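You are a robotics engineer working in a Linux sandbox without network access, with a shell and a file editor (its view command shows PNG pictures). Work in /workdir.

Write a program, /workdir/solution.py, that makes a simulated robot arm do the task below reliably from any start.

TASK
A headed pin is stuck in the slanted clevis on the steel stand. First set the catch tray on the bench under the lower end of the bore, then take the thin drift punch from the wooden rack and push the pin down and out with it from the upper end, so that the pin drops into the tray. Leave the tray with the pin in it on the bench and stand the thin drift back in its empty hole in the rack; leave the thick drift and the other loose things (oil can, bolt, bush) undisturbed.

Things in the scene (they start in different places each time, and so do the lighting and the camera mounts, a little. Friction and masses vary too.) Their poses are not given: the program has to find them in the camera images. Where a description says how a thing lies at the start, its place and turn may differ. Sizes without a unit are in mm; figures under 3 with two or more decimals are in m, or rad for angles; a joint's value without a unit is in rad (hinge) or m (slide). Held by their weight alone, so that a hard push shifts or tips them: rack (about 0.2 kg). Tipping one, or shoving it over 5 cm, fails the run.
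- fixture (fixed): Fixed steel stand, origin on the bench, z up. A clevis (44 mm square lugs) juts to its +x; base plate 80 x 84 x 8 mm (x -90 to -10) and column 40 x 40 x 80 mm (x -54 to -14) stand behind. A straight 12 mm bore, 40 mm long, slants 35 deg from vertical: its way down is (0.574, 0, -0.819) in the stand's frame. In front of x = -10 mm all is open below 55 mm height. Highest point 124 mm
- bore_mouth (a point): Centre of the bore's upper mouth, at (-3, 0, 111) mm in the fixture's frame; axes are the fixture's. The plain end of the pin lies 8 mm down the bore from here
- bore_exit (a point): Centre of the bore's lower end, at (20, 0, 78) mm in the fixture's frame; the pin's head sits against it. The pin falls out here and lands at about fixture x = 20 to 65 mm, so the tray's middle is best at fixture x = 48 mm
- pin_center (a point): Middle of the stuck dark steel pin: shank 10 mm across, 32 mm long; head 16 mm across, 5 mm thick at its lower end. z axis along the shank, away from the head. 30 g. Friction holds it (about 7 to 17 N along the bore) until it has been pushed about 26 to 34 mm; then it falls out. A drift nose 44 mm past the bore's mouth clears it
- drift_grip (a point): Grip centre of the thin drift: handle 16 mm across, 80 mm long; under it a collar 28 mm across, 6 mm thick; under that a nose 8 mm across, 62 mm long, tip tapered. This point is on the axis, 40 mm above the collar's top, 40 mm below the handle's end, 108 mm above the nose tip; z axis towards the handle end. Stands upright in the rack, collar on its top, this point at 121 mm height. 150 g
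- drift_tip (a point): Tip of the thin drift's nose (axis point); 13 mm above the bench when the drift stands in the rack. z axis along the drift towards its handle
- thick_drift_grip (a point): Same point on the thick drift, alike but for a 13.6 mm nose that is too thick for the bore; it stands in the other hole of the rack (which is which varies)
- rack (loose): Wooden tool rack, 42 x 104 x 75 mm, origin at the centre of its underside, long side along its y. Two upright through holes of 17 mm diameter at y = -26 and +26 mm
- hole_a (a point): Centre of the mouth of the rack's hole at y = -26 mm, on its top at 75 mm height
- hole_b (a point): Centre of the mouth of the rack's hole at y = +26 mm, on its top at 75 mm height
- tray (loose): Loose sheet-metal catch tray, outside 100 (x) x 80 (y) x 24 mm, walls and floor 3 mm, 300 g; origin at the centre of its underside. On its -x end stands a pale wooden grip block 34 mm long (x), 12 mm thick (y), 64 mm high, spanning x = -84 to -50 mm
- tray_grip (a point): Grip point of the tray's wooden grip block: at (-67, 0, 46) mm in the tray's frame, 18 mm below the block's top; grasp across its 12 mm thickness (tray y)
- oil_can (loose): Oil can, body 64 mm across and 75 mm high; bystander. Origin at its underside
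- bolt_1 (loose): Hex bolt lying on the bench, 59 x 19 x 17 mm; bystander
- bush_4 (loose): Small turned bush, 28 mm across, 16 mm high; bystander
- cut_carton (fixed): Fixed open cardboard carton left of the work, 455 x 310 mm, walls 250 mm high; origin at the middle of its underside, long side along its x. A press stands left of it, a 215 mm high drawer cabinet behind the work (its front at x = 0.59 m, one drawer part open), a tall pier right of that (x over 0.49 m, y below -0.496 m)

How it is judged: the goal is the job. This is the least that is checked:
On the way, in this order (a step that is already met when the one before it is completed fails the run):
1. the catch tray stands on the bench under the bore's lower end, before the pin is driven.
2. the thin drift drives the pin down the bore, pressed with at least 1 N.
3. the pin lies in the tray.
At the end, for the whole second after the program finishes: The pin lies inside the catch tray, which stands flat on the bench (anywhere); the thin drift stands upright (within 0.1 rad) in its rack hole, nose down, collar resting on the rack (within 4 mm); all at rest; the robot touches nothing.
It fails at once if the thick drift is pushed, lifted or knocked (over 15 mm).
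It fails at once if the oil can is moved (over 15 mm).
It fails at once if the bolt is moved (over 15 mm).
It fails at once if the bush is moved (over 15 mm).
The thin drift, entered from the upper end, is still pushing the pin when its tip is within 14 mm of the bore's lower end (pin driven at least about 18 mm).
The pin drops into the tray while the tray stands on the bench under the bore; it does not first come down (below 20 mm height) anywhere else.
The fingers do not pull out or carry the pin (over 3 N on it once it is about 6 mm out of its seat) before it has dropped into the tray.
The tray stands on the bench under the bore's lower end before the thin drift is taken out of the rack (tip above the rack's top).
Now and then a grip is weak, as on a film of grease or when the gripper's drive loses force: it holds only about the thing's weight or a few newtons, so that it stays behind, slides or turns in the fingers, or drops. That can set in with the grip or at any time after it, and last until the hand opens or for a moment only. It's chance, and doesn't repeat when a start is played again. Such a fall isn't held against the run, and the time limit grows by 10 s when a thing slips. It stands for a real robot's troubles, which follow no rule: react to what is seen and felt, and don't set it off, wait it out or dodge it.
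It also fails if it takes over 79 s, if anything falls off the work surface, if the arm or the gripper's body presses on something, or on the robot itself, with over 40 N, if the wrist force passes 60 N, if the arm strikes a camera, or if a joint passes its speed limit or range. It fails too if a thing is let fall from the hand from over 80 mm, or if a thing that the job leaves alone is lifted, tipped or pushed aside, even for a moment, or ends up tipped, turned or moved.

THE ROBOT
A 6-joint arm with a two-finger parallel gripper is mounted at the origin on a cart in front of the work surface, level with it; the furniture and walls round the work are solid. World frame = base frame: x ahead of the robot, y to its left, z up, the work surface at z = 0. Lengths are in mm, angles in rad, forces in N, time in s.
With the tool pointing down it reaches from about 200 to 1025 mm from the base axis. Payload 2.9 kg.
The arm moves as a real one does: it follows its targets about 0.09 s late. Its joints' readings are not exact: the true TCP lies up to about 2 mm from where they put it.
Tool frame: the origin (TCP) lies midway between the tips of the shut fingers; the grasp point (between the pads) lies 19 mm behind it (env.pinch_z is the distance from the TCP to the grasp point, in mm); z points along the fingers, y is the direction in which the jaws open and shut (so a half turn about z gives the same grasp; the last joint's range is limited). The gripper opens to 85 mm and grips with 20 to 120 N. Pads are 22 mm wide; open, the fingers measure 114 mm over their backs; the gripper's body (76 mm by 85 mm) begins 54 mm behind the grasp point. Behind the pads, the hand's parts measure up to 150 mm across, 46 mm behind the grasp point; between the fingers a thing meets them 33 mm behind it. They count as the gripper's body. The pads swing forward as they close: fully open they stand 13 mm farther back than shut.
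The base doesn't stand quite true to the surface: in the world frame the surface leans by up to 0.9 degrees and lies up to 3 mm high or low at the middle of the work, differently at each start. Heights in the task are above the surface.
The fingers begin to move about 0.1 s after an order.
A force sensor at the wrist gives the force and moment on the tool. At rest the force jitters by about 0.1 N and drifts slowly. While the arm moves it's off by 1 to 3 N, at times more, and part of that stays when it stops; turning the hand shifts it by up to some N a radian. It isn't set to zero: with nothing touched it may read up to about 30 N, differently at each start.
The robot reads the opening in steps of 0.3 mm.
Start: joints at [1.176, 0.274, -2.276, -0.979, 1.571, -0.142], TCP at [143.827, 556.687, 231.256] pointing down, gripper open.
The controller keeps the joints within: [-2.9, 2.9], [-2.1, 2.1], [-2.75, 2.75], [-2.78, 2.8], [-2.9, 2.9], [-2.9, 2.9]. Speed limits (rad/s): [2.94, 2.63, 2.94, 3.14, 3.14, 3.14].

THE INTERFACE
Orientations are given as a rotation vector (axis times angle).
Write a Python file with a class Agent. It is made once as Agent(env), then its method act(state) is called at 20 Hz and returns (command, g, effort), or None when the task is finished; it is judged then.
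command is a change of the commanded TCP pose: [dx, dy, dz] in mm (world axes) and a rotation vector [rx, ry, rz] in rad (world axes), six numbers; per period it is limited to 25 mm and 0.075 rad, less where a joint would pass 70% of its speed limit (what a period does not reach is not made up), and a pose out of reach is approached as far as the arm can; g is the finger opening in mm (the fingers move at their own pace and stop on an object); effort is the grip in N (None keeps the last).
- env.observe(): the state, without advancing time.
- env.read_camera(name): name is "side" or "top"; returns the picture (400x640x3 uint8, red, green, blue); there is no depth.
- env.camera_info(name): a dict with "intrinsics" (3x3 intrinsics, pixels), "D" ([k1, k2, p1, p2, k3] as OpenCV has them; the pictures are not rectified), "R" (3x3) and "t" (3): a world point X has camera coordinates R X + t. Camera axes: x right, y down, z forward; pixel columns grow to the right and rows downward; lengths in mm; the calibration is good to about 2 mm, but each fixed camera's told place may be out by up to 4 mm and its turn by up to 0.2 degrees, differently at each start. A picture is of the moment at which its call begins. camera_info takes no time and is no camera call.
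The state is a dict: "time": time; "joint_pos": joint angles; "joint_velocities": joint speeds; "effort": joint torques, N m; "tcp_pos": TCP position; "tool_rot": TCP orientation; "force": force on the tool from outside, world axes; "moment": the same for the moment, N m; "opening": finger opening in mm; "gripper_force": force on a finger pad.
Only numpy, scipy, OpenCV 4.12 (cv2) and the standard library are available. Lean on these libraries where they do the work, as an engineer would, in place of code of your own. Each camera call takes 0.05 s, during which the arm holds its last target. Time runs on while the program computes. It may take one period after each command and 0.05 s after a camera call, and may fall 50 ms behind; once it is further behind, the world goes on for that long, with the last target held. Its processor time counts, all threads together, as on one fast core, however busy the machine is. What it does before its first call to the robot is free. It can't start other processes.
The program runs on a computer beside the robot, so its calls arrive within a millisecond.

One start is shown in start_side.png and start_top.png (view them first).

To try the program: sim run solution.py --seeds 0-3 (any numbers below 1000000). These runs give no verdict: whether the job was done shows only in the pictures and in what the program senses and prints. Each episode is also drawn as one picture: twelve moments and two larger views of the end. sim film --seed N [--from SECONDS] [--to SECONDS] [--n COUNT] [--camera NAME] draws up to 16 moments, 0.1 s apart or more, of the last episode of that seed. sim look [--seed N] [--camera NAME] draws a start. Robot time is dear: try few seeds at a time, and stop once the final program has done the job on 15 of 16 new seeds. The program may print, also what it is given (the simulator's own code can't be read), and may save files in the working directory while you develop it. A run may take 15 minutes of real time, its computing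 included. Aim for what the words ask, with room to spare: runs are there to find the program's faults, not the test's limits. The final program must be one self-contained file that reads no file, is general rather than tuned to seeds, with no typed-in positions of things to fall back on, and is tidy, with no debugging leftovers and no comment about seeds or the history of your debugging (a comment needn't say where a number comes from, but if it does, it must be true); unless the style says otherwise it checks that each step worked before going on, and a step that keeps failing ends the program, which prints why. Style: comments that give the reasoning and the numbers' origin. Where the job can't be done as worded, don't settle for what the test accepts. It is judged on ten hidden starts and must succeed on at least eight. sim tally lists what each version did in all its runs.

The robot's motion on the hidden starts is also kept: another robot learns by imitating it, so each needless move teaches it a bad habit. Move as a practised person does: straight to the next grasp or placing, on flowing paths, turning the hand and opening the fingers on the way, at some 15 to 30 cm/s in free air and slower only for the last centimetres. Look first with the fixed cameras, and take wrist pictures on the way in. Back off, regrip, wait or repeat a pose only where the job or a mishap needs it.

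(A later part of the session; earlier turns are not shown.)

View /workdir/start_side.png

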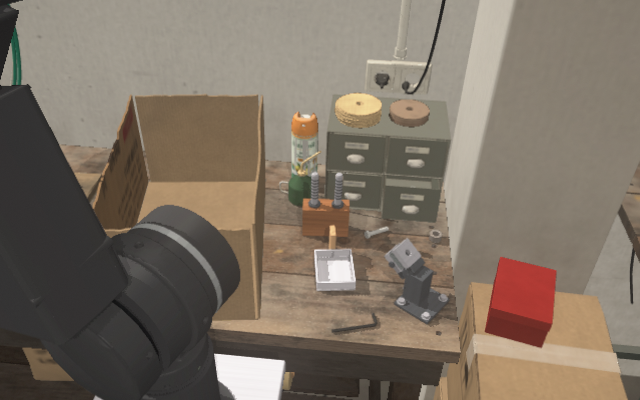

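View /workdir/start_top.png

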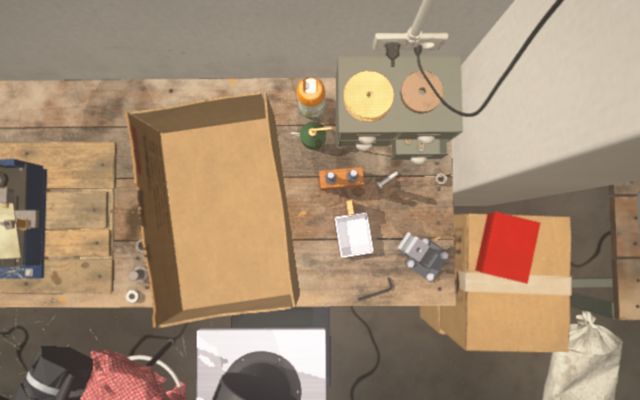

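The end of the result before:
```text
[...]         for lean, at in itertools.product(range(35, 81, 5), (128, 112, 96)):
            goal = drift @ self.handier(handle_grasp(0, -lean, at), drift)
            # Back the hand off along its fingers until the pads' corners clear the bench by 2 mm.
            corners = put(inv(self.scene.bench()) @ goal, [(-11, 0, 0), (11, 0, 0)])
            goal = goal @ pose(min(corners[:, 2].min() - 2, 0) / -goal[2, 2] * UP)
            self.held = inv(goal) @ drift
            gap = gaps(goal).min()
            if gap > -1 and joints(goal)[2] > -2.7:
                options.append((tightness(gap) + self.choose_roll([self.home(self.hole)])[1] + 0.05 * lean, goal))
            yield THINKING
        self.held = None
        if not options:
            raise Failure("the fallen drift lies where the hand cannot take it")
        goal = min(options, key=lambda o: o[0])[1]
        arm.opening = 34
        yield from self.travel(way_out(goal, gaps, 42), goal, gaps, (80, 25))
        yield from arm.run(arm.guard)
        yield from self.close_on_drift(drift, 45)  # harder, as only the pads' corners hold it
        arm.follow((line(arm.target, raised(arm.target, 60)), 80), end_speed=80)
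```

```bash
cd /workdir; sed -n 290,545p job.py; cat show.py peaks.py notes.py
```

```text
        self.back_away(self.field.body(arm.opening, self.solids("rack", "tray")), 30)

    def carry_tray(self, path, clear, grasp):
        arm = self.arm
        floor = arm.pose[2, 3]
        # What the sensor, about 165 mm behind the TCP, should read of the tray's 2.9 N: as force
        # and as moment, the latter in units of its typical 0.25 N m.
        lever = (put(inv(grasp), (-8, 0, 10)) + 165 * UP) / 1000
        weight, scale = -2.9 * grasp[2, :3], np.repeat((2.9, 0.25), 3)
        full = np.r_[weight, np.cross(lever, weight)] / scale

        def carrying():
            if arm.pose[2, 3] < floor + 8:
                arm.usual = arm.state["force"]
                return
            arm.guard()
            # A tray that has swung down onto its far end leaves the hand about 0.4 of the full load.
            borne = (arm.reading(3) - arm.zero) / scale @ full / (full @ full)
            self.note("borne", borne)
            if borne < 0.5:
                arm.abort("the tray slipped in the fingers")

        arm.follow((line(arm.target, path[0]), 60), (path, pace(clear, 200)), end_speed=25)
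        yield from arm.run(carrying, within=12)
        # Pressing the gripped tray onto the bench costs some 30 N a mm, so the fingers are told to
        # open as the target reaches the bench, a mm or two ahead of the lagging arm, or at a touch.
        arm.follow((line(path[-1], raised(path[-1], -14)), 25))
        while arm.queue:
            if (arm.state["force"] - arm.usual)[2] > 2.5:
                arm.steer(raised(arm.pose, 0.5))
            yield
        self.note("down", arm.pose[2, 3] - path[-1][2, 3] + 14, arm.force())

    def check_tray(self, shots):
        """Measure where the tray stands, and see that it will catch the pin."""
        scene = self.scene
        planned = scene.value["tray"]
        share = yield from self.refit("tray", shots, TRAY, functools.partial(scene.pose, "tray"), 4, self.solids("stand"))
        margin = catch_margin(scene.pose("stand"), scene.pose("tray"))
        self.note("tray check", share, margin, scene.value["tray"] - planned)
        if share < 0.45 or margin < 2:
            self.arm.abort("the tray does not stand under the bore")

    def recover_tray(self):
        """Let go, get out of the way, and find the tray again."""
        arm, scene = self.arm, self.scene
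        if arm.opening == 0:
            yield from arm.release(max(round(arm.state["opening"]), 12) + 14)
        gaps = self.field.body(arm.opening, self.solids("rack"))
        self.back_away(gaps, 45)
        shots = yield from self.stand_clear(gaps)
        score, place = yield from self.find_again(shots, TRAY, ["rack"])
        scene.add("tray", place)
        self.orient_tray(shots)
        share = yield from self.refit("tray", shots, TRAY, functools.partial(scene.pose, "tray"), 4, self.solids("stand"))
        self.note("tray again", score, share, scene.value["tray"])
        if share < 0.4:
            raise Failure("the tray is not to be seen standing on the bench")

    # ---- taking the thin drift

    def home(self, hole):
        """Pose of a drift standing in a hole of the rack."""
        return self.scene.pose("rack") @ pose((0, HOLES[hole], 13))

    def around(self, hole):
        """The loose solids, but for the drift that belongs in this hole."""
        return [_wood.moved(self.scene.pose("rack"))] + DRIFT.at(self.home(1 - hole)) + self.solids("tray")

    def drift_grasp(self, hole):
        """Cost and tool pose of the best grasp on a drift in the rack: in line with it unless the
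        carton or the cabinet is too near."""
        turning = angle_between(self.home(hole) @ DRIFT_GRASPS, self.arm.target)
        grasps, turning = DRIFT_GRASPS[turning < 2], turning[turning < 2]
        gaps = self.field.body(28, self.around(hole))(self.home(hole) @ grasps).min(1)
        # With the jaws across the row, the hand can pass sideways from one drift to the other.
        costs = tightness(gaps) + 12 * np.arccos(-grasps[:, 2, 2].clip(-1, 1)) + 2 * turning + 3 * np.abs(grasps[:, 1, 1])
        self.note("drift grasp", hole, np.degrees(np.arccos(-grasps[costs.argmin(), 2, 2].clip(-1, 1))), gaps[costs.argmin()])
        return costs.min(), self.home(hole) @ grasps[costs.argmin()]

    def go_to_drift(self, goal, drift):
        gaps = self.field.body(28, self.around(self.hole) + DRIFT.at(drift))
        yield from self.travel(way_out(goal, gaps, 42), goal, gaps)

    def go_to_rack(self):
        """Head for the handier drift; on the way, once the arm is out of the picture, check the tray."""
        arm = self.arm
        choices = []
        for hole in (0, 1):
            choices.append(self.drift_grasp(hole))
            yield THINKING
        self.hole = int(choices[1][0] < choices[0][0])
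        yield from self.go_to_drift(choices[self.hole][1], self.home(self.hole))
        off_block = arm.pose[2, 3] + 25
        while arm.pose[2, 3] < off_block:
            arm.guard()
            yield
        arm.opening = 28
        yield from arm.run(arm.guard, within=60)
        shots = self.look()
        yield from self.check_tray(shots)
        arm.retarget((yield from self.calibrate(shots)) @ arm.target)
        yield from arm.run(arm.guard)

    def cross_over(self):
        """Go from one drift to the other: sideways if the open jaws pass, else over the top."""
        arm, gaps = self.arm, self.field.body(28, self.solids("rack"))
        self.hole = 1 - self.hole
        _, goal = self.drift_grasp(self.hole)
        across = line(arm.target, goal)
        self.note("across", gaps(across).min())
        if gaps(across).min() > 2.5:
            arm.follow((across, 110))
        else:
            self.back_away(gaps, 42)
            yield from self.go_to_drift(goal, self.home(self.hole))
        yield from arm.run(arm.guard)

    def close_on_drift(self, drift, effort=28):
        """Grip the drift that is at this pose, and note how it sits in the hand. 28 N is ample
        for the pin's 17 N, and lets the drift slide before a hard knock can overload the wrist."""
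        arm = self.arm
        self.seat = arm.target
        arm.tare(2)
        yield from arm.grip(effort)
        self.note("gripped", arm.state["opening"], arm.force(), arm.state["gripper_force"])
        if abs(arm.state["opening"] - 15) > 3:
            raise Mishap("the fingers did not close on the drift's handle")
        # The flat pads bring the drift's axis into the plane midway between them.
        held = inv(arm.pose) @ drift
        axis = unit(held[:3, 2] * (1, 0, 1))
        grip_point = put(held, HANDLE_GRIP * UP) * (1, 0, 1)
        self.held = pose(grip_point - HANDLE_GRIP * axis, np.c_[np.cross((0, 1, 0), axis), (0, 1, 0), axis])

    def slack(self):
        return self.arm.state["gripper_force"] < 0.55 * self.arm.effort

    def free_play(self):
        """How far the gripped drift's nose can move across its hole, up to a little over THIN_PLAY.

        The rack hides both noses from the cameras and the rest is alike, so the drifts can only be
        told apart by feel. The drift is just taken off its collar and moved along the jaws' axis,
        where even a greasy grip cannot give. The light rack yields at 1 to 2 N, which shows best
        in the moment: 0.2 to 0.45 N m, against noise of 0.02."""
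        arm, seat = self.arm, self.seat
        start, side = arm.pose[:3, 3], unit(seat[:3, 1] * (1, 1, 0))
        height, across = 1.6, 0.0
        for i in range(24):
            arm.steer(raised(seat, height))
            yield
            rise = arm.pose[2, 3] - start[2]
            if rise > 0.8 and arm.force(2)[2] < -0.7:  # half of the drift's weight
                break
            if rise > 2.5 and i > 8:
                arm.abort("the drift stayed behind in the fingers")
            height += 0.3 * (i > 4 and rise < 0.5)  # the shoulder joint can be slow to break loose

        free, rubbed = [], 0
        for way in (1, -1):
            while True:
                rubbing = arm.force()[2] > -0.1  # the collar is back on the rack
                rubbed += rubbing
                if self.slack() or rubbed > 10 or abs(across) > 9:
                    arm.abort("the drift slipped in the fingers")
                across += way * 0.4 * (not rubbing)
                height = min(height + 0.3 * rubbing, 3.5)
                arm.steer(pose(across * side + height * UP) @ seat)
                yield
                place, moment = (arm.pose[:3, 3] - start) @ side, way * arm.moment() @ np.cross(UP, side)
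                self.note("feel", way, place, moment, arm.pose[2, 3] - start[2], arm.force()[2])
                if way < 0 and abs(moment) < 0.12:
                    free.append(place)
                at_wall = moment > 0.12 and arm.force()[2] < -0.1
                # The first stroke only makes room; the second one measures.
                if at_wall or (place > 1.8 if way > 0 else free and np.ptp(free) > THIN_PLAY):
                    break
            across = place
        return np.ptp(free) if free else 0.0

    def let_drift_down(self):
        """Put a drift whose nose is still in the rack back where it was taken, and open the fingers."""
        self.arm.follow((line(self.arm.target, raised(self.seat, 1.5)), 30))
        yield from self.arm.run()
        self.held = None
        yield from self.arm.release(28)

    def take_thin_drift(self):
        for _ in range(4):
            yield from self.close_on_drift(self.home(self.hole))
            play = yield from self.free_play()
            self.note("play", self.hole, play)
            if play > THIN_PLAY:
                return
            yield from self.let_drift_down()
            yield from self.cross_over()
        raise Failure("neither drift feels thin")

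    # ---- using it

    def use_drift(self):
        """From the drift gripped in its hole to the drift standing there again, the pin driven."""
        if not self.pin_out:
            yield from self.lift_out()
            yield from self.go_to_bore()
            yield from self.drive_pin()
            yield from self.withdraw()
        if self.held is not None:
            yield from self.return_drift()

    def holding(self):
        self.arm.guard()
        if self.arm.state["opening"] < 10:
            self.arm.abort("the drift slipped out of the fingers")

    def with_drift(self):
        """Gaps of the hand and the held drift."""
        return self.field.body(16, self.around(self.hole) + [BENCH_SLAB],
                               load=np.c_[put(self.held, DRIFT_BALLS[:, :3]), DRIFT_BALLS[:, 3]])

    def track_drift(self, shots):
        """See how the drift sits in the hand: first try all the ways it can slide and swing between
        the pads, then fit the best. Returns how far it has slid out."""
        scene, tool = self.scene, shots[0].tool
        poses = (SWUNG[:, None] @ self.held @ SLID).reshape(-1, 4, 4)
        scores = 0
        for s in shots:
            scores = scores + (yield from scene.scores(s.tool @ poses, s, DRIFT))
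        # Most often nothing has slipped, so a slip has to score clearly better than none.
        swings, slides = (a.ravel() for a in np.meshgrid(SWINGS, SLIDES, indexing="ij"))
        still = (np.abs(swings) < 0.03) & (np.abs(slides) < 3)
        best = len(poses) // 2 if scores[still].max() > 0.95 * scores.max() else scores.argmax()
        scene.add("held", np.zeros(4), (1.5, 0.01, 1, 0.7))
        behind = self.solids("stand") + [_wood.moved(scene.pose("rack"))]
        for _ in range(2):
            for s in shots:
                self.sight("held", [s], DRIFT, lambda T=s.tool: T @ slipped(*scene.value["held"]) @ poses[best], 0, behind)
            yield from scene.solve(["held"], ["held"], rounds=2)
        share = scene.agreement("held")
        scene.forget("held")
        self.note("track", slides[best], np.degrees(swings[best]), scores[still].max() / scores.max(), scene.value["held"], share)
        if share < 0.35:  # too little of it is seen to overrule what is known
            return 0.0
        self.held = slipped(*scene.value["held"]) @ poses[best]
        return slides[best]

    def lift_out(self):
        """Lift the nose 10 mm clear of the rack, taking a new grip if the drift does not come along."""
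        arm = self.arm
        for _ in range(TRIES):
            way = line(raised(self.seat, 6), raised(self.seat, 74))
            arm.follow((way, np.linspace(50, 130, len(way))), end_speed=130)
            while arm.pose[2, 3] < self.seat[2, 3] + 16:
                yield
            self.note("lifted", arm.force(4)[2], arm.state["gripper_force"])
            if arm.force(4)[2] < -0.5 and not self.slack():
                return
import sys,pickle
from vis import *
np.set_printoptions(precision=1,suppress=True,linewidth=220,floatmode='fixed')
d=pickle.load(open(f'data/run{sys.argv[1]}.pkl','rb'));L=d['log'];a,b=map(float,sys.argv[2:4]);st=int(sys.argv[4]) if len(sys.argv)>4 else 1
t=np.array([l['time'] for l in L]);D=np.array([l['des'][:3,3] for l in L])
for l in [l for l in L if a<=l['time']<=b][::st]:
    dd=np.array([np.interp(l['time']-.14,t,D[:,i]) for i in range(3)])
    print('%.2f'%l['time'],l['tcp_pos'],'err',l['tcp_pos']-dd,'F',l['f'],'M',l['m']*10,'%.1f %.0f %.0f'%(l['opening'],l['g'],l['gripper_force']))
import sys,pickle,numpy as np
for s in sys.argv[1].split(','):
    d=pickle.load(open(f'data/run{s}.pkl','rb'));L=d['log'];F=np.array([l['force'] for l in L]);t=[l['time'] for l in L]
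    from scipy.ndimage import median_filter
    e=np.linalg.norm(F-median_filter(F,(61,1),mode='nearest'),axis=1);out=[]
    for k in np.argsort(-e):
        if e[k]>19 and all(abs(t[k]-o[0])>.6 for o in out): out.append((round(t[k],2),round(e[k]),[w[0] for tt,w in d['notes'] if tt<=t[k]+.01][-1]))
    print(s,out)
import sys,pickle,numpy as np
np.set_printoptions(precision=1,suppress=True,linewidth=220,floatmode='fixed')
d=pickle.load(open(f'data/run{sys.argv[1]}.pkl','rb'));st=int(sys.argv[3]) if len(sys.argv)>3 else 1
N=[(t,w) for t,w in d['notes'] if w[0] in sys.argv[2].split(',')][::st]
if N and len(N[0][1])==2: print([round(float(w[1]),2) for t,w in N])
else:
  for t,w in N: print('%.2f'%t,*[('%.2f'%x if isinstance(x,float) else x) for x in w[1:]])
```

```bash
cd /workdir; python3 peaks.py 9,13,22,28; for s in 9 22 28; do python3 notes.py $s down,shift,track,gripped; done; cat log.txt | grep -i peaks
```

```text
9 [(8.15, 52, 'down'), (6.3, 19, 'gripped')]
13 [(23.6, 48, 'down')]
22 [(8.3, 69, 'down')]
28 [(8.1, 70, 'down')]
5.00 [-6.0 -1.3  6.5] [1.0 1.0] 8.25 0.79
6.15 32.86 [-8.1  2.9 16.9] [1.3 2.1 0.3]
8.15 3.71 [-10.9  22.0  47.1]
10.45 [-0.2 -0.6  0.1] [1.0 1.0] 8.39 0.90
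11.40 14.80 [-0.1 -0.4 -0.9] 27.29
16.05 12.00 0.00 0.81 [ 0.1  0.0 -0.2  0.1] 0.63
20.60 0.00 0.00 1.00 [ 0.4  0.0  0.2 -0.3] 0.54
22.00 0.00 0.00 1.00 [ 0.5 -0.0 -0.4 -0.5] 0.59
4.90 [ 1.5  0.9 -3.6] [1.0 1.0] -1.66 0.77
6.05 11.25 [-0.7  4.1  7.6] [ 0.7  0.8 -0.4]
8.20 4.11 [ 1.8 -0.9 -2.0]
10.60 [-0.1  0.3 -0.0] [1.0 1.0] -1.70 0.83
11.50 15.10 [-2.2  0.2  1.7] 27.28
15.50 0.00 0.00 1.00 [-1.2  0.0  0.5  0.6] 0.67
19.65 0.00 0.00 0.99 [1.3 0.0 0.6 0.1] 0.55
21.00 0.00 0.00 1.00 [-0.4 -0.0 -0.4  0.4] 0.58
4.95 [ 0.3 -4.4 -0.3] [1.0 1.0] 2.38 0.93
6.05 33.15 [-4.7  6.1 11.6] [ 1.5  1.2 -0.1]
8.00 3.22 [-2.5  7.4  5.6]
10.35 [ 0.2  0.0 -0.2] [1.0 1.0] 2.15 0.81
11.35 15.10 [-0.7  0.6  0.6] 27.27
14.40 15.10 [ 1.1  0.3 -0.8] 27.35
18.90 0.00 0.00 1.00 [ 0.2  0.0  0.6 -0.1] 0.72
23.10 0.00 0.00 1.00 [ 0.1 -0.0  0.2 -0.0] 0.61
24.45 0.00 0.00 1.00 [ 0.8 -0.0 -0.0 -0.2] 0.59
  peaks (forces smoothed over 0.04 s; joint_speed as a share of its limit): {'wrist_N': 39.8, 'joint_speed': 0.38}
  peaks (forces smoothed over 0.04 s; joint_speed as a share of its limit): {'wrist_N': 27.0, 'joint_speed': 0.34}
  peaks (forces smoothed over 0.04 s; joint_speed as a share of its limit): {'wrist_N': 46.08, 'joint_speed': 0.39}
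  peaks (forces smoothed over 0.04 s; joint_speed as a share of its limit): {'wrist_N': 54.04, 'joint_speed': 0.45}
```

```bash
cd /workdir; for s in 9 22 28; do python3 show.py $s 7.5 8.7; echo; done; python3 show.py 28 5.5 6.6; python3 show.py 9 5.5 6.6
```

```text
7.50 [ 408.9 -236.7   62.7] err [-0.4  0.5  1.5] F [-2.1  2.4 -3.4] M [-0.7 -2.5  0.4] 32.9 0 40
7.55 [ 407.2 -239.7   62.8] err [-0.4  0.7  1.7] F [-2.2  3.2 -3.2] M [-0.6 -2.5  0.4] 32.9 0 40
7.60 [ 406.0 -241.8   62.9] err [-0.5  0.9  1.8] F [-2.3  3.2 -3.2] M [-0.5 -2.5  0.5] 32.9 0 40
7.65 [ 405.1 -243.1   63.0] err [-0.6  1.0  2.0] F [-2.0  2.8 -2.7] M [-0.5 -2.4  0.4] 32.9 0 40
7.70 [ 404.7 -243.8   62.7] err [-0.6  1.1  1.9] F [-2.1  3.4 -2.8] M [-0.1 -2.2  0.2] 32.9 0 40
7.75 [ 404.7 -244.1   61.9] err [-0.5  1.0  1.6] F [-1.9  3.5 -2.6] M [-0.2 -2.6  0.3] 32.9 0 40
7.80 [ 404.7 -244.1   60.6] err [-0.5  1.0  1.1] F [-1.9  3.6 -3.2] M [-0.1 -2.7  0.2] 32.9 0 40
7.85 [ 404.5 -244.0   58.9] err [-0.7  1.2  0.4] F [-1.6  3.5 -3.6] M [-0.0 -2.6  0.2] 32.9 0 40
7.90 [ 404.3 -243.9   57.1] err [-0.9  1.3 -0.3] F [-1.9  3.7 -3.5] M [-0.0 -2.6  0.2] 32.9 0 40
7.95 [ 404.2 -243.8   55.4] err [-1.0  1.4 -0.8] F [-1.7  3.5 -3.2] M [-0.1 -2.7  0.2] 32.9 0 40
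8.00 [ 404.2 -243.8   53.9] err [-1.0  1.4 -1.1] F [-2.1  3.5 -3.3] M [-0.1 -2.8  0.2] 32.9 0 40
8.05 [ 404.3 -243.9   52.7] err [-0.9  1.3 -1.2] F [-1.6  3.2 -3.5] M [-0.1 -2.7  0.3] 32.9 0 40
8.10 [ 404.4 -244.0   51.6] err [-0.8  1.2 -1.1] F [-2.0  4.1 -2.4] M [ 1.6 -2.2 -0.6] 32.9 0 40
8.15 [ 404.8 -244.2   50.8] err [-0.4  0.9 -0.7] F [-10.9  22.0  47.1] M [46.4 40.4 -7.7] 32.9 46 44
8.20 [ 405.4 -244.6   50.3] err [ 0.2  0.6 -0.1] F [-7.3 23.7 44.8] M [48.9 31.7 -8.6] 32.9 46 45
8.25 [ 405.8 -245.0   49.7] err [0.6 0.2 0.4] F [-3.1 19.9 42.8] M [42.2 23.1 -6.4] 32.9 46 45
8.30 [ 405.5 -244.9   48.8] err [0.3 0.3 0.4] F [-1.3  3.9  0.2] M [ 0.0 -0.5  0.0] 38.8 46 0
8.35 [ 405.3 -244.7   47.8] err [0.1 0.4 0.2] F [-2.6  3.3 -0.1] M [-0.4 -0.1  0.3] 45.3 46 0
8.40 [ 405.2 -244.7   47.3] err [0.1 0.5 0.0] F [-2.1  3.5 -0.1] M [-0.4 -0.3  0.2] 45.9 46 0
8.45 [ 405.2 -244.7   47.2] err [0.0 0.5 0.0] F [-2.1  3.5  0.1] M [-0.3 -0.1  0.2] 45.9 46 0
8.50 [ 405.2 -244.7   47.2] err [0.0 0.5 0.0] F [-2.1  3.5  0.1] M [-0.4 -0.3  0.4] 45.9 46 0
8.55 [ 405.4 -244.8   47.6] err [0.2 0.4 0.1] F [-2.3  3.1 -0.1] M [-0.4 -0.2  0.4] 45.9 46 0
8.60 [ 405.3 -244.8   48.5] err [0.1 0.4 0.2] F [-2.2  3.8  0.0] M [-0.5 -0.2  0.2] 45.9 46 0
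8.65 [ 405.1 -244.6   50.2] err [-0.1  0.6  0.3] F [-2.4  3.9 -0.8] M [-0.5 -0.2  0.2] 45.9 46 0
8.70 [ 405.3 -244.8   53.3] err [0.1 0.4 0.8] F [-2.3  4.0 -0.5] M [-0.4 -0.3  0.2] 45.9 46 0

7.50 [ 459.7 -310.0   56.7] err [ 2.6 -2.5  5.0] F [ 2.1 -1.3 -1.8] M [-1.9 -2.5 -0.3] 11.2 0 42
7.55 [ 460.5 -315.1   56.1] err [ 2.4 -2.2  4.7] F [ 1.1 -0.9 -2.0] M [-2.0 -2.5 -0.2] 11.2 0 42
7.60 [ 460.8 -318.8   55.0] err [ 1.8 -1.5  3.8] F [ 1.9 -1.3 -2.2] M [-2.0 -2.5 -0.2] 11.2 0 42
7.65 [ 460.6 -321.1   53.8] err [ 1.1 -0.7  2.8] F [ 1.8 -0.7 -3.0] M [-1.9 -2.4 -0.2] 11.2 0 42
7.70 [ 460.3 -322.3   52.7] err [0.5 0.1 1.8] F [ 1.7 -0.7 -2.3] M [-1.7 -2.2 -0.2] 11.2 0 42
7.75 [ 460.1 -322.7   51.7] err [0.1 0.7 1.2] F [ 2.0 -0.3 -2.4] M [-1.6 -2.4 -0.2] 11.2 0 42
7.80 [ 459.7 -322.4   50.6] err [-0.3  1.4  0.6] F [ 2.0 -0.4 -2.2] M [-1.5 -2.5 -0.5] 11.2 0 42
7.85 [ 459.3 -321.9   49.4] err [-0.7  1.9  0.2] F [ 1.9 -0.9 -2.2] M [-1.4 -2.5 -0.5] 11.2 0 42
7.90 [ 459.2 -321.8   48.2] err [-0.8  2.0  0.0] F [ 2.1 -0.8 -1.9] M [-1.3 -2.5 -0.4] 11.2 0 42
7.95 [ 459.5 -322.0   47.1] err [-0.5  1.8  0.0] F [ 1.9 -0.5 -1.8] M [-1.5 -2.6 -0.5] 11.2 0 42
8.00 [ 459.6 -322.1   45.8] err [-0.4  1.7 -0.1] F [ 1.7 -0.6 -2.0] M [-1.4 -2.5 -0.4] 11.2 0 42
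8.05 [ 459.6 -322.1   44.5] err [-0.4  1.7 -0.2] F [ 2.1 -0.6 -2.0] M [-1.5 -2.6 -0.5] 11.2 0 42
8.10 [ 459.6 -322.1   43.2] err [-0.4  1.7 -0.3] F [ 1.8 -1.0 -2.1] M [-1.5 -2.5 -0.5] 11.2 0 42
8.15 [ 459.7 -322.2   42.0] err [-0.3  1.6 -0.4] F [ 2.0 -0.7 -2.0] M [-1.5 -2.5 -0.4] 11.2 0 42
8.20 [ 459.7 -322.2   40.9] err [-0.3  1.6 -0.3] F [ 1.8 -0.9 -2.0] M [-1.5 -2.6 -0.5] 11.2 24 42
8.25 [ 460.0 -322.5   40.1] err [-0.0  1.3 -0.1] F [-11.4  11.2  49.2] M [35.8 48.5 -2.0] 11.2 24 47
8.30 [ 460.5 -322.9   39.6] err [0.5 0.9 0.6] F [-16.4  13.6  64.3] M [46.6 65.3 -1.2] 11.2 24 50
8.35 [ 460.3 -322.7   38.8] err [0.3 1.1 0.7] F [ 3.1 -1.4  0.5] M [-0.4 -1.0 -0.5] 17.2 24 0
8.40 [ 459.9 -322.4   37.8] err [-0.1  1.4  0.4] F [ 1.8 -0.6 -0.1] M [-0.2 -0.5 -0.5] 23.4 24 0
8.45 [ 459.9 -322.4   37.2] err [-0.1  1.4  0.2] F [ 1.6 -0.6 -0.4] M [-0.2 -0.4 -0.5] 24.0 24 0
8.50 [ 459.9 -322.4   37.0] err [-0.1  1.4  0.1] F [ 1.5 -0.6 -0.4] M [-0.1 -0.4 -0.5] 24.0 24 0
8.55 [ 459.8 -322.5   37.0] err [-0.2  1.3  0.1] F [ 1.7 -0.8 -0.1] M [-0.2 -0.4 -0.5] 24.0 24 0
8.60 [ 459.7 -322.7   37.2] err [-0.3  1.1 -0.0] F [ 1.7 -0.6 -0.2] M [-0.2 -0.6 -0.5] 24.0 24 0
8.65 [ 459.7 -322.9   38.0] err [-0.3  0.9 -0.0] F [ 2.2 -0.6 -0.3] M [-0.3 -0.5 -0.5] 24.0 24 0
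8.70 [ 459.3 -322.6   39.5] err [-0.7  1.2 -0.1] F [ 1.6 -0.8 -0.6] M [-0.1 -0.5 -0.5] 24.0 24 0

7.50 [ 414.2 -215.1   57.2] err [-0.1  1.0  3.2] F [ 1.2  3.5 -3.5] M [-0.2 -2.2  1.0] 33.2 0 40
7.55 [ 414.1 -215.8   56.6] err [-0.3  1.1  2.8] F [ 1.1  3.3 -3.0] M [-0.1 -2.3  1.0] 33.2 0 40
7.60 [ 413.8 -215.8   55.2] err [-0.7  1.4  1.9] F [ 0.8  3.5 -3.0] M [-0.0 -2.4  0.9] 33.2 0 40
7.65 [ 413.2 -215.5   53.4] err [-1.3  1.7  0.9] F [ 0.6  3.7 -3.5] M [ 0.5 -2.1  0.8] 33.2 0 40
7.70 [ 413.1 -215.5   51.7] err [-1.5  1.8  0.3] F [ 0.7  3.7 -3.4] M [ 0.4 -2.1  0.8] 33.2 0 40
7.75 [ 412.9 -215.4   49.9] err [-1.7  1.9 -0.4] F [ 1.1  3.8 -3.4] M [ 0.3 -2.1  0.9] 33.2 0 40
7.80 [ 412.6 -215.2   48.2] err [-1.9  2.0 -1.0] F [ 1.1  3.9 -3.7] M [ 0.3 -2.1  0.9] 33.2 0 40
7.85 [ 412.5 -215.1   46.7] err [-2.0  2.1 -1.3] F [ 0.9  4.2 -3.6] M [ 0.3 -2.1  1.0] 33.2 0 40
7.90 [ 412.4 -215.1   45.4] err [-2.1  2.1 -1.4] F [ 1.3  3.9 -3.5] M [ 0.3 -2.1  1.1] 33.2 0 40
7.95 [ 412.5 -215.2   44.3] err [-2.0  2.1 -1.4] F [ 1.0  4.0 -3.4] M [ 0.3 -2.3  0.9] 33.2 0 40
8.00 [ 412.6 -215.2   43.3] err [-2.0  2.0 -1.2] F [-2.5  7.4  5.6] M [ 7.0  7.9 -1.1] 33.2 46 41
8.05 [ 413.0 -215.5   42.7] err [-1.5  1.8 -0.7] F [-14.1  25.5  44.7] M [44.6 44.7 -8.1] 33.2 46 45
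8.10 [ 413.4 -215.6   42.2] err [-1.2  1.6 -0.1] F [-14.3  33.3  61.6] M [62.9 48.0 -9.1] 33.2 46 47
8.15 [ 413.1 -215.6   41.2] err [-1.4  1.6 -0.1] F [ 0.8  4.8 -0.1] M [-0.3  0.0  0.8] 39.1 46 0
8.20 [ 412.8 -215.5   40.3] err [-1.7  1.8 -0.4] F [ 0.5  3.7 -0.1] M [-1.0  0.2  0.9] 45.3 46 0
8.25 [ 412.7 -215.4   39.7] err [-1.8  1.9 -0.5] F [0.8 4.0 0.1] M [-0.7  0.2  0.8] 45.9 46 0
8.30 [ 412.7 -215.4   39.6] err [-1.8  1.9 -0.5] F [0.8 4.1 0.5] M [-0.7  0.3  0.8] 45.9 46 0
8.35 [ 412.7 -215.4   39.6] err [-1.8  1.9 -0.6] F [ 0.8  4.4 -0.3] M [-0.6  0.3  0.9] 45.9 46 0
8.40 [ 413.1 -215.7   40.1] err [-1.4  1.5 -0.3] F [ 0.9  4.2 -0.3] M [-0.7  0.3  0.9] 45.9 46 0
8.45 [ 413.6 -216.0   41.3] err [-0.9  1.2 -0.0] F [ 1.6  3.4 -0.2] M [-0.7  0.2  0.9] 45.9 46 0
8.50 [ 413.8 -216.2   43.1] err [-0.7  1.1  0.2] F [ 0.7  3.5 -0.6] M [-0.6  0.3  0.8] 45.9 46 0
8.55 [ 414.1 -216.4   46.1] err [-0.4  0.9  0.7] F [ 1.3  3.4 -0.5] M [-0.7  0.2  0.9] 45.9 46 0
8.60 [ 414.6 -216.7   50.3] err [0.0 0.5 1.5] F [ 1.2  3.9 -0.3] M [-0.7  0.2  0.8] 45.9 46 0
8.65 [ 415.1 -217.1   55.1] err [0.5 0.2 2.6] F [ 0.8  3.4 -0.5] M [-0.6  0.3  0.9] 45.9 46 0
8.70 [ 415.6 -217.5   60.2] err [ 1.0 -0.2  3.6] F [ 1.2  3.4 -0.5] M [-0.6  0.4  0.8] 45.9 46 0

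5.50 [ 446.0 -134.7   50.5] err [-0.9 -0.0  3.5] F [-5.7  2.1  7.4] M [-4.0 -2.3 -1.8] 48.0 48 0
5.55 [ 446.2 -135.0   47.3] err [-0.7  0.1  2.8] F [-5.7  2.1  7.1] M [-4.2 -2.3 -1.8] 48.0 48 0
5.60 [ 446.5 -135.6   45.0] err [-0.4 -0.1  2.4] F [-6.5  2.2  7.1] M [-4.1 -2.3 -1.9] 48.0 48 0
5.65 [ 446.8 -136.1   43.6] err [-0.1 -0.3  2.3] F [-6.5  2.2  7.3] M [-4.1 -2.4 -1.9] 48.0 48 0
5.70 [ 447.1 -136.4   43.0] err [ 0.1 -0.4  2.3] F [-0.1  0.1  0.0] M [0.0 0.0 0.0] 48.0 0 0
5.75 [ 447.4 -136.7   43.0] err [ 0.4 -0.6  2.6] F [ 0.2 -0.1  0.2] M [-0.0  0.1  0.0] 48.0 0 0
5.80 [ 447.5 -136.8   43.1] err [ 0.6 -0.7  2.7] F [ 0.2 -0.1  0.2] M [0.0 0.1 0.1] 48.0 0 0
5.85 [ 447.6 -136.8   43.2] err [ 0.7 -0.8  2.8] F [ 0.4 -0.0  0.3] M [0.1 0.1 0.0] 42.0 0 0
5.90 [ 447.7 -136.9   43.2] err [ 0.8 -0.8  2.8] F [ 1.6 -0.1  1.3] M [ 3.1 -4.5 -1.5] 34.6 0 2
5.95 [ 448.0 -137.0   43.5] err [ 1.0 -0.9  3.1] F [-4.5  5.4 10.4] M [13.6 12.3 -0.5] 33.2 0 39
6.00 [ 448.0 -137.0   43.5] err [ 1.0 -0.9  3.1] F [-4.6  5.9 11.6] M [15.2 12.3 -0.5] 33.2 0 39
6.05 [ 448.0 -137.0   43.5] err [ 1.0 -0.9  3.1] F [-4.7  6.1 11.6] M [14.9 12.4 -0.5] 33.2 0 39
6.10 [ 448.0 -137.0   43.5] err [ 1.0 -0.9  3.1] F [-4.6  6.0 11.7] M [14.9 12.4 -0.4] 33.2 0 39
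6.15 [ 448.0 -137.0   43.5] err [ 1.0 -0.9  3.0] F [-4.5  6.2 11.5] M [15.0 12.4 -0.5] 33.2 0 39
6.20 [ 448.0 -137.0   43.5] err [ 1.0 -0.9  3.0] F [-4.5  6.0 11.5] M [14.9 12.4 -0.4] 33.2 0 39
6.25 [ 447.9 -137.0   43.5] err [ 1.0 -0.9  2.6] F [-3.1  4.2  4.3] M [ 8.7  7.4 -0.8] 33.2 0 39
6.30 [ 447.8 -136.9   43.8] err [ 0.8 -0.8  2.0] F [ 0.4  0.3 -3.7] M [-0.2 -2.6 -0.1] 33.2 0 40
6.35 [ 447.1 -136.5   44.5] err [ 0.1 -0.4  1.1] F [-0.1  0.5 -4.9] M [-0.2 -2.2 -0.0] 33.2 0 40
6.40 [ 446.7 -136.3   46.5] err [-0.2 -0.2  0.8] F [-0.2  0.2 -4.6] M [-0.2 -2.3  0.1] 33.2 0 40
6.45 [ 447.1 -136.5   49.8] err [ 0.2 -0.4  1.5] F [-0.3  0.2 -3.8] M [-0.2 -2.2 -0.1] 33.2 0 40
6.50 [ 447.7 -137.0   53.5] err [ 1.3 -0.8  2.7] F [ 0.8  0.3 -3.4] M [-0.2 -2.8  0.0] 33.2 0 40
6.55 [ 447.4 -137.6   56.6] err [ 2.3 -1.1  3.9] F [ 1.1  1.0 -3.0] M [ 0.5 -3.1 -0.2] 33.2 0 40
6.60 [ 445.1 -138.7   58.4] err [ 2.5 -1.5  4.6] F [ 1.2  0.4 -2.8] M [-0.2 -3.3 -0.1] 33.2 0 40
5.50 [ 457.7 -157.6   61.4] err [ 1.1 -0.7  4.8] F [-9.9 -2.1 -3.5] M [-2.5 -1.7  1.2] 48.0 48 0
5.55 [ 456.7 -157.4   58.2] err [ 0.6 -0.3  3.9] F [-8.6 -2.2 -3.2] M [-2.5 -1.7  1.2] 48.0 48 0
5.60 [ 455.8 -157.2   55.4] err [ 0.3 -0.1  3.2] F [-9.1 -2.2 -3.4] M [-2.5 -1.7  1.3] 48.0 48 0
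5.65 [ 455.1 -157.2   53.1] err [0.2 0.1 2.7] F [-9.3 -2.4 -3.7] M [-2.5 -1.7  1.2] 48.0 48 0
5.70 [ 454.6 -157.2   51.4] err [0.1 0.2 2.4] F [-9.0 -2.6 -4.1] M [-2.6 -1.6  1.2] 48.0 48 0
5.75 [ 454.4 -157.3   50.3] err [0.2 0.2 2.3] F [-8.9 -2.4 -3.7] M [-2.6 -1.7  1.2] 48.0 48 0
5.80 [ 454.4 -157.4   49.8] err [0.3 0.1 2.3] F [ 0.0  0.0 -0.0] M [ 0.0 -0.0 -0.0] 48.0 0 0
5.85 [ 454.5 -157.5   49.7] err [0.5 0.0 2.4] F [-0.3  0.3 -0.1] M [ 0.1 -0.1  0.0] 48.0 0 0
5.90 [ 454.6 -157.5   49.8] err [ 0.6 -0.1  2.5] F [-0.2  0.3 -0.1] M [0.1 0.1 0.1] 48.0 0 0
5.95 [ 454.7 -157.6   49.9] err [ 0.6 -0.1  2.5] F [-0.1  0.3  0.2] M [ 0.2 -0.1 -0.0] 42.0 0 0
6.00 [ 454.6 -157.8   49.8] err [ 0.5 -0.3  2.5] F [-0.4  0.2  0.1] M [0.1 0.0 0.0] 34.6 0 0
6.05 [ 454.7 -158.0   50.0] err [ 0.7 -0.5  2.7] F [-7.7  3.1 16.2] M [13.0 20.7  3.3] 32.9 0 39
6.10 [ 454.7 -158.0   50.0] err [ 0.7 -0.5  2.7] F [-8.2  2.9 16.8] M [13.1 20.9  3.5] 32.9 0 39
6.15 [ 454.7 -158.0   50.0] err [ 0.7 -0.5  2.7] F [-8.1  2.9 16.9] M [13.0 20.9  3.4] 32.9 0 39
6.20 [ 454.7 -158.0   50.0] err [ 0.7 -0.5  2.6] F [-8.2  2.9 16.7] M [13.1 20.9  3.4] 32.9 0 39
6.25 [ 454.7 -158.0   50.0] err [ 0.7 -0.5  2.6] F [-8.2  3.0 16.7] M [13.1 20.9  3.5] 32.9 0 39
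6.30 [ 454.7 -158.0   50.0] err [ 0.6 -0.5  2.6] F [-8.1  2.8 16.7] M [13.1 20.9  3.4] 32.9 0 39
6.35 [ 454.7 -158.0   50.0] err [ 0.7 -0.5  2.2] F [-8.0  2.8 15.7] M [12.5 20.5  3.5] 32.9 0 39
6.40 [ 454.6 -157.9   50.2] err [ 0.5 -0.4  1.5] F [ 0.9  0.5 -0.8] M [-0.1 -2.3 -0.7] 32.9 0 40
6.45 [ 453.8 -157.4   50.7] err [-0.2  0.1  0.5] F [-0.0  0.4 -3.8] M [-1.3 -2.3 -0.1] 32.9 0 40
6.50 [ 453.1 -156.9   52.2] err [-1.0  0.6 -0.2] F [ 0.5  0.9 -3.7] M [-1.3 -2.1 -0.0] 32.9 0 40
6.55 [ 452.8 -156.7   55.0] err [-1.2  0.8 -0.1] F [-0.0  0.9 -3.6] M [-1.3 -2.1  0.1] 32.9 0 40
6.60 [ 452.7 -157.1   58.3] err [-1.2  0.7  0.6] F [-0.4  1.0 -3.5] M [-0.6 -2.0 -0.1] 32.9 0 40
```

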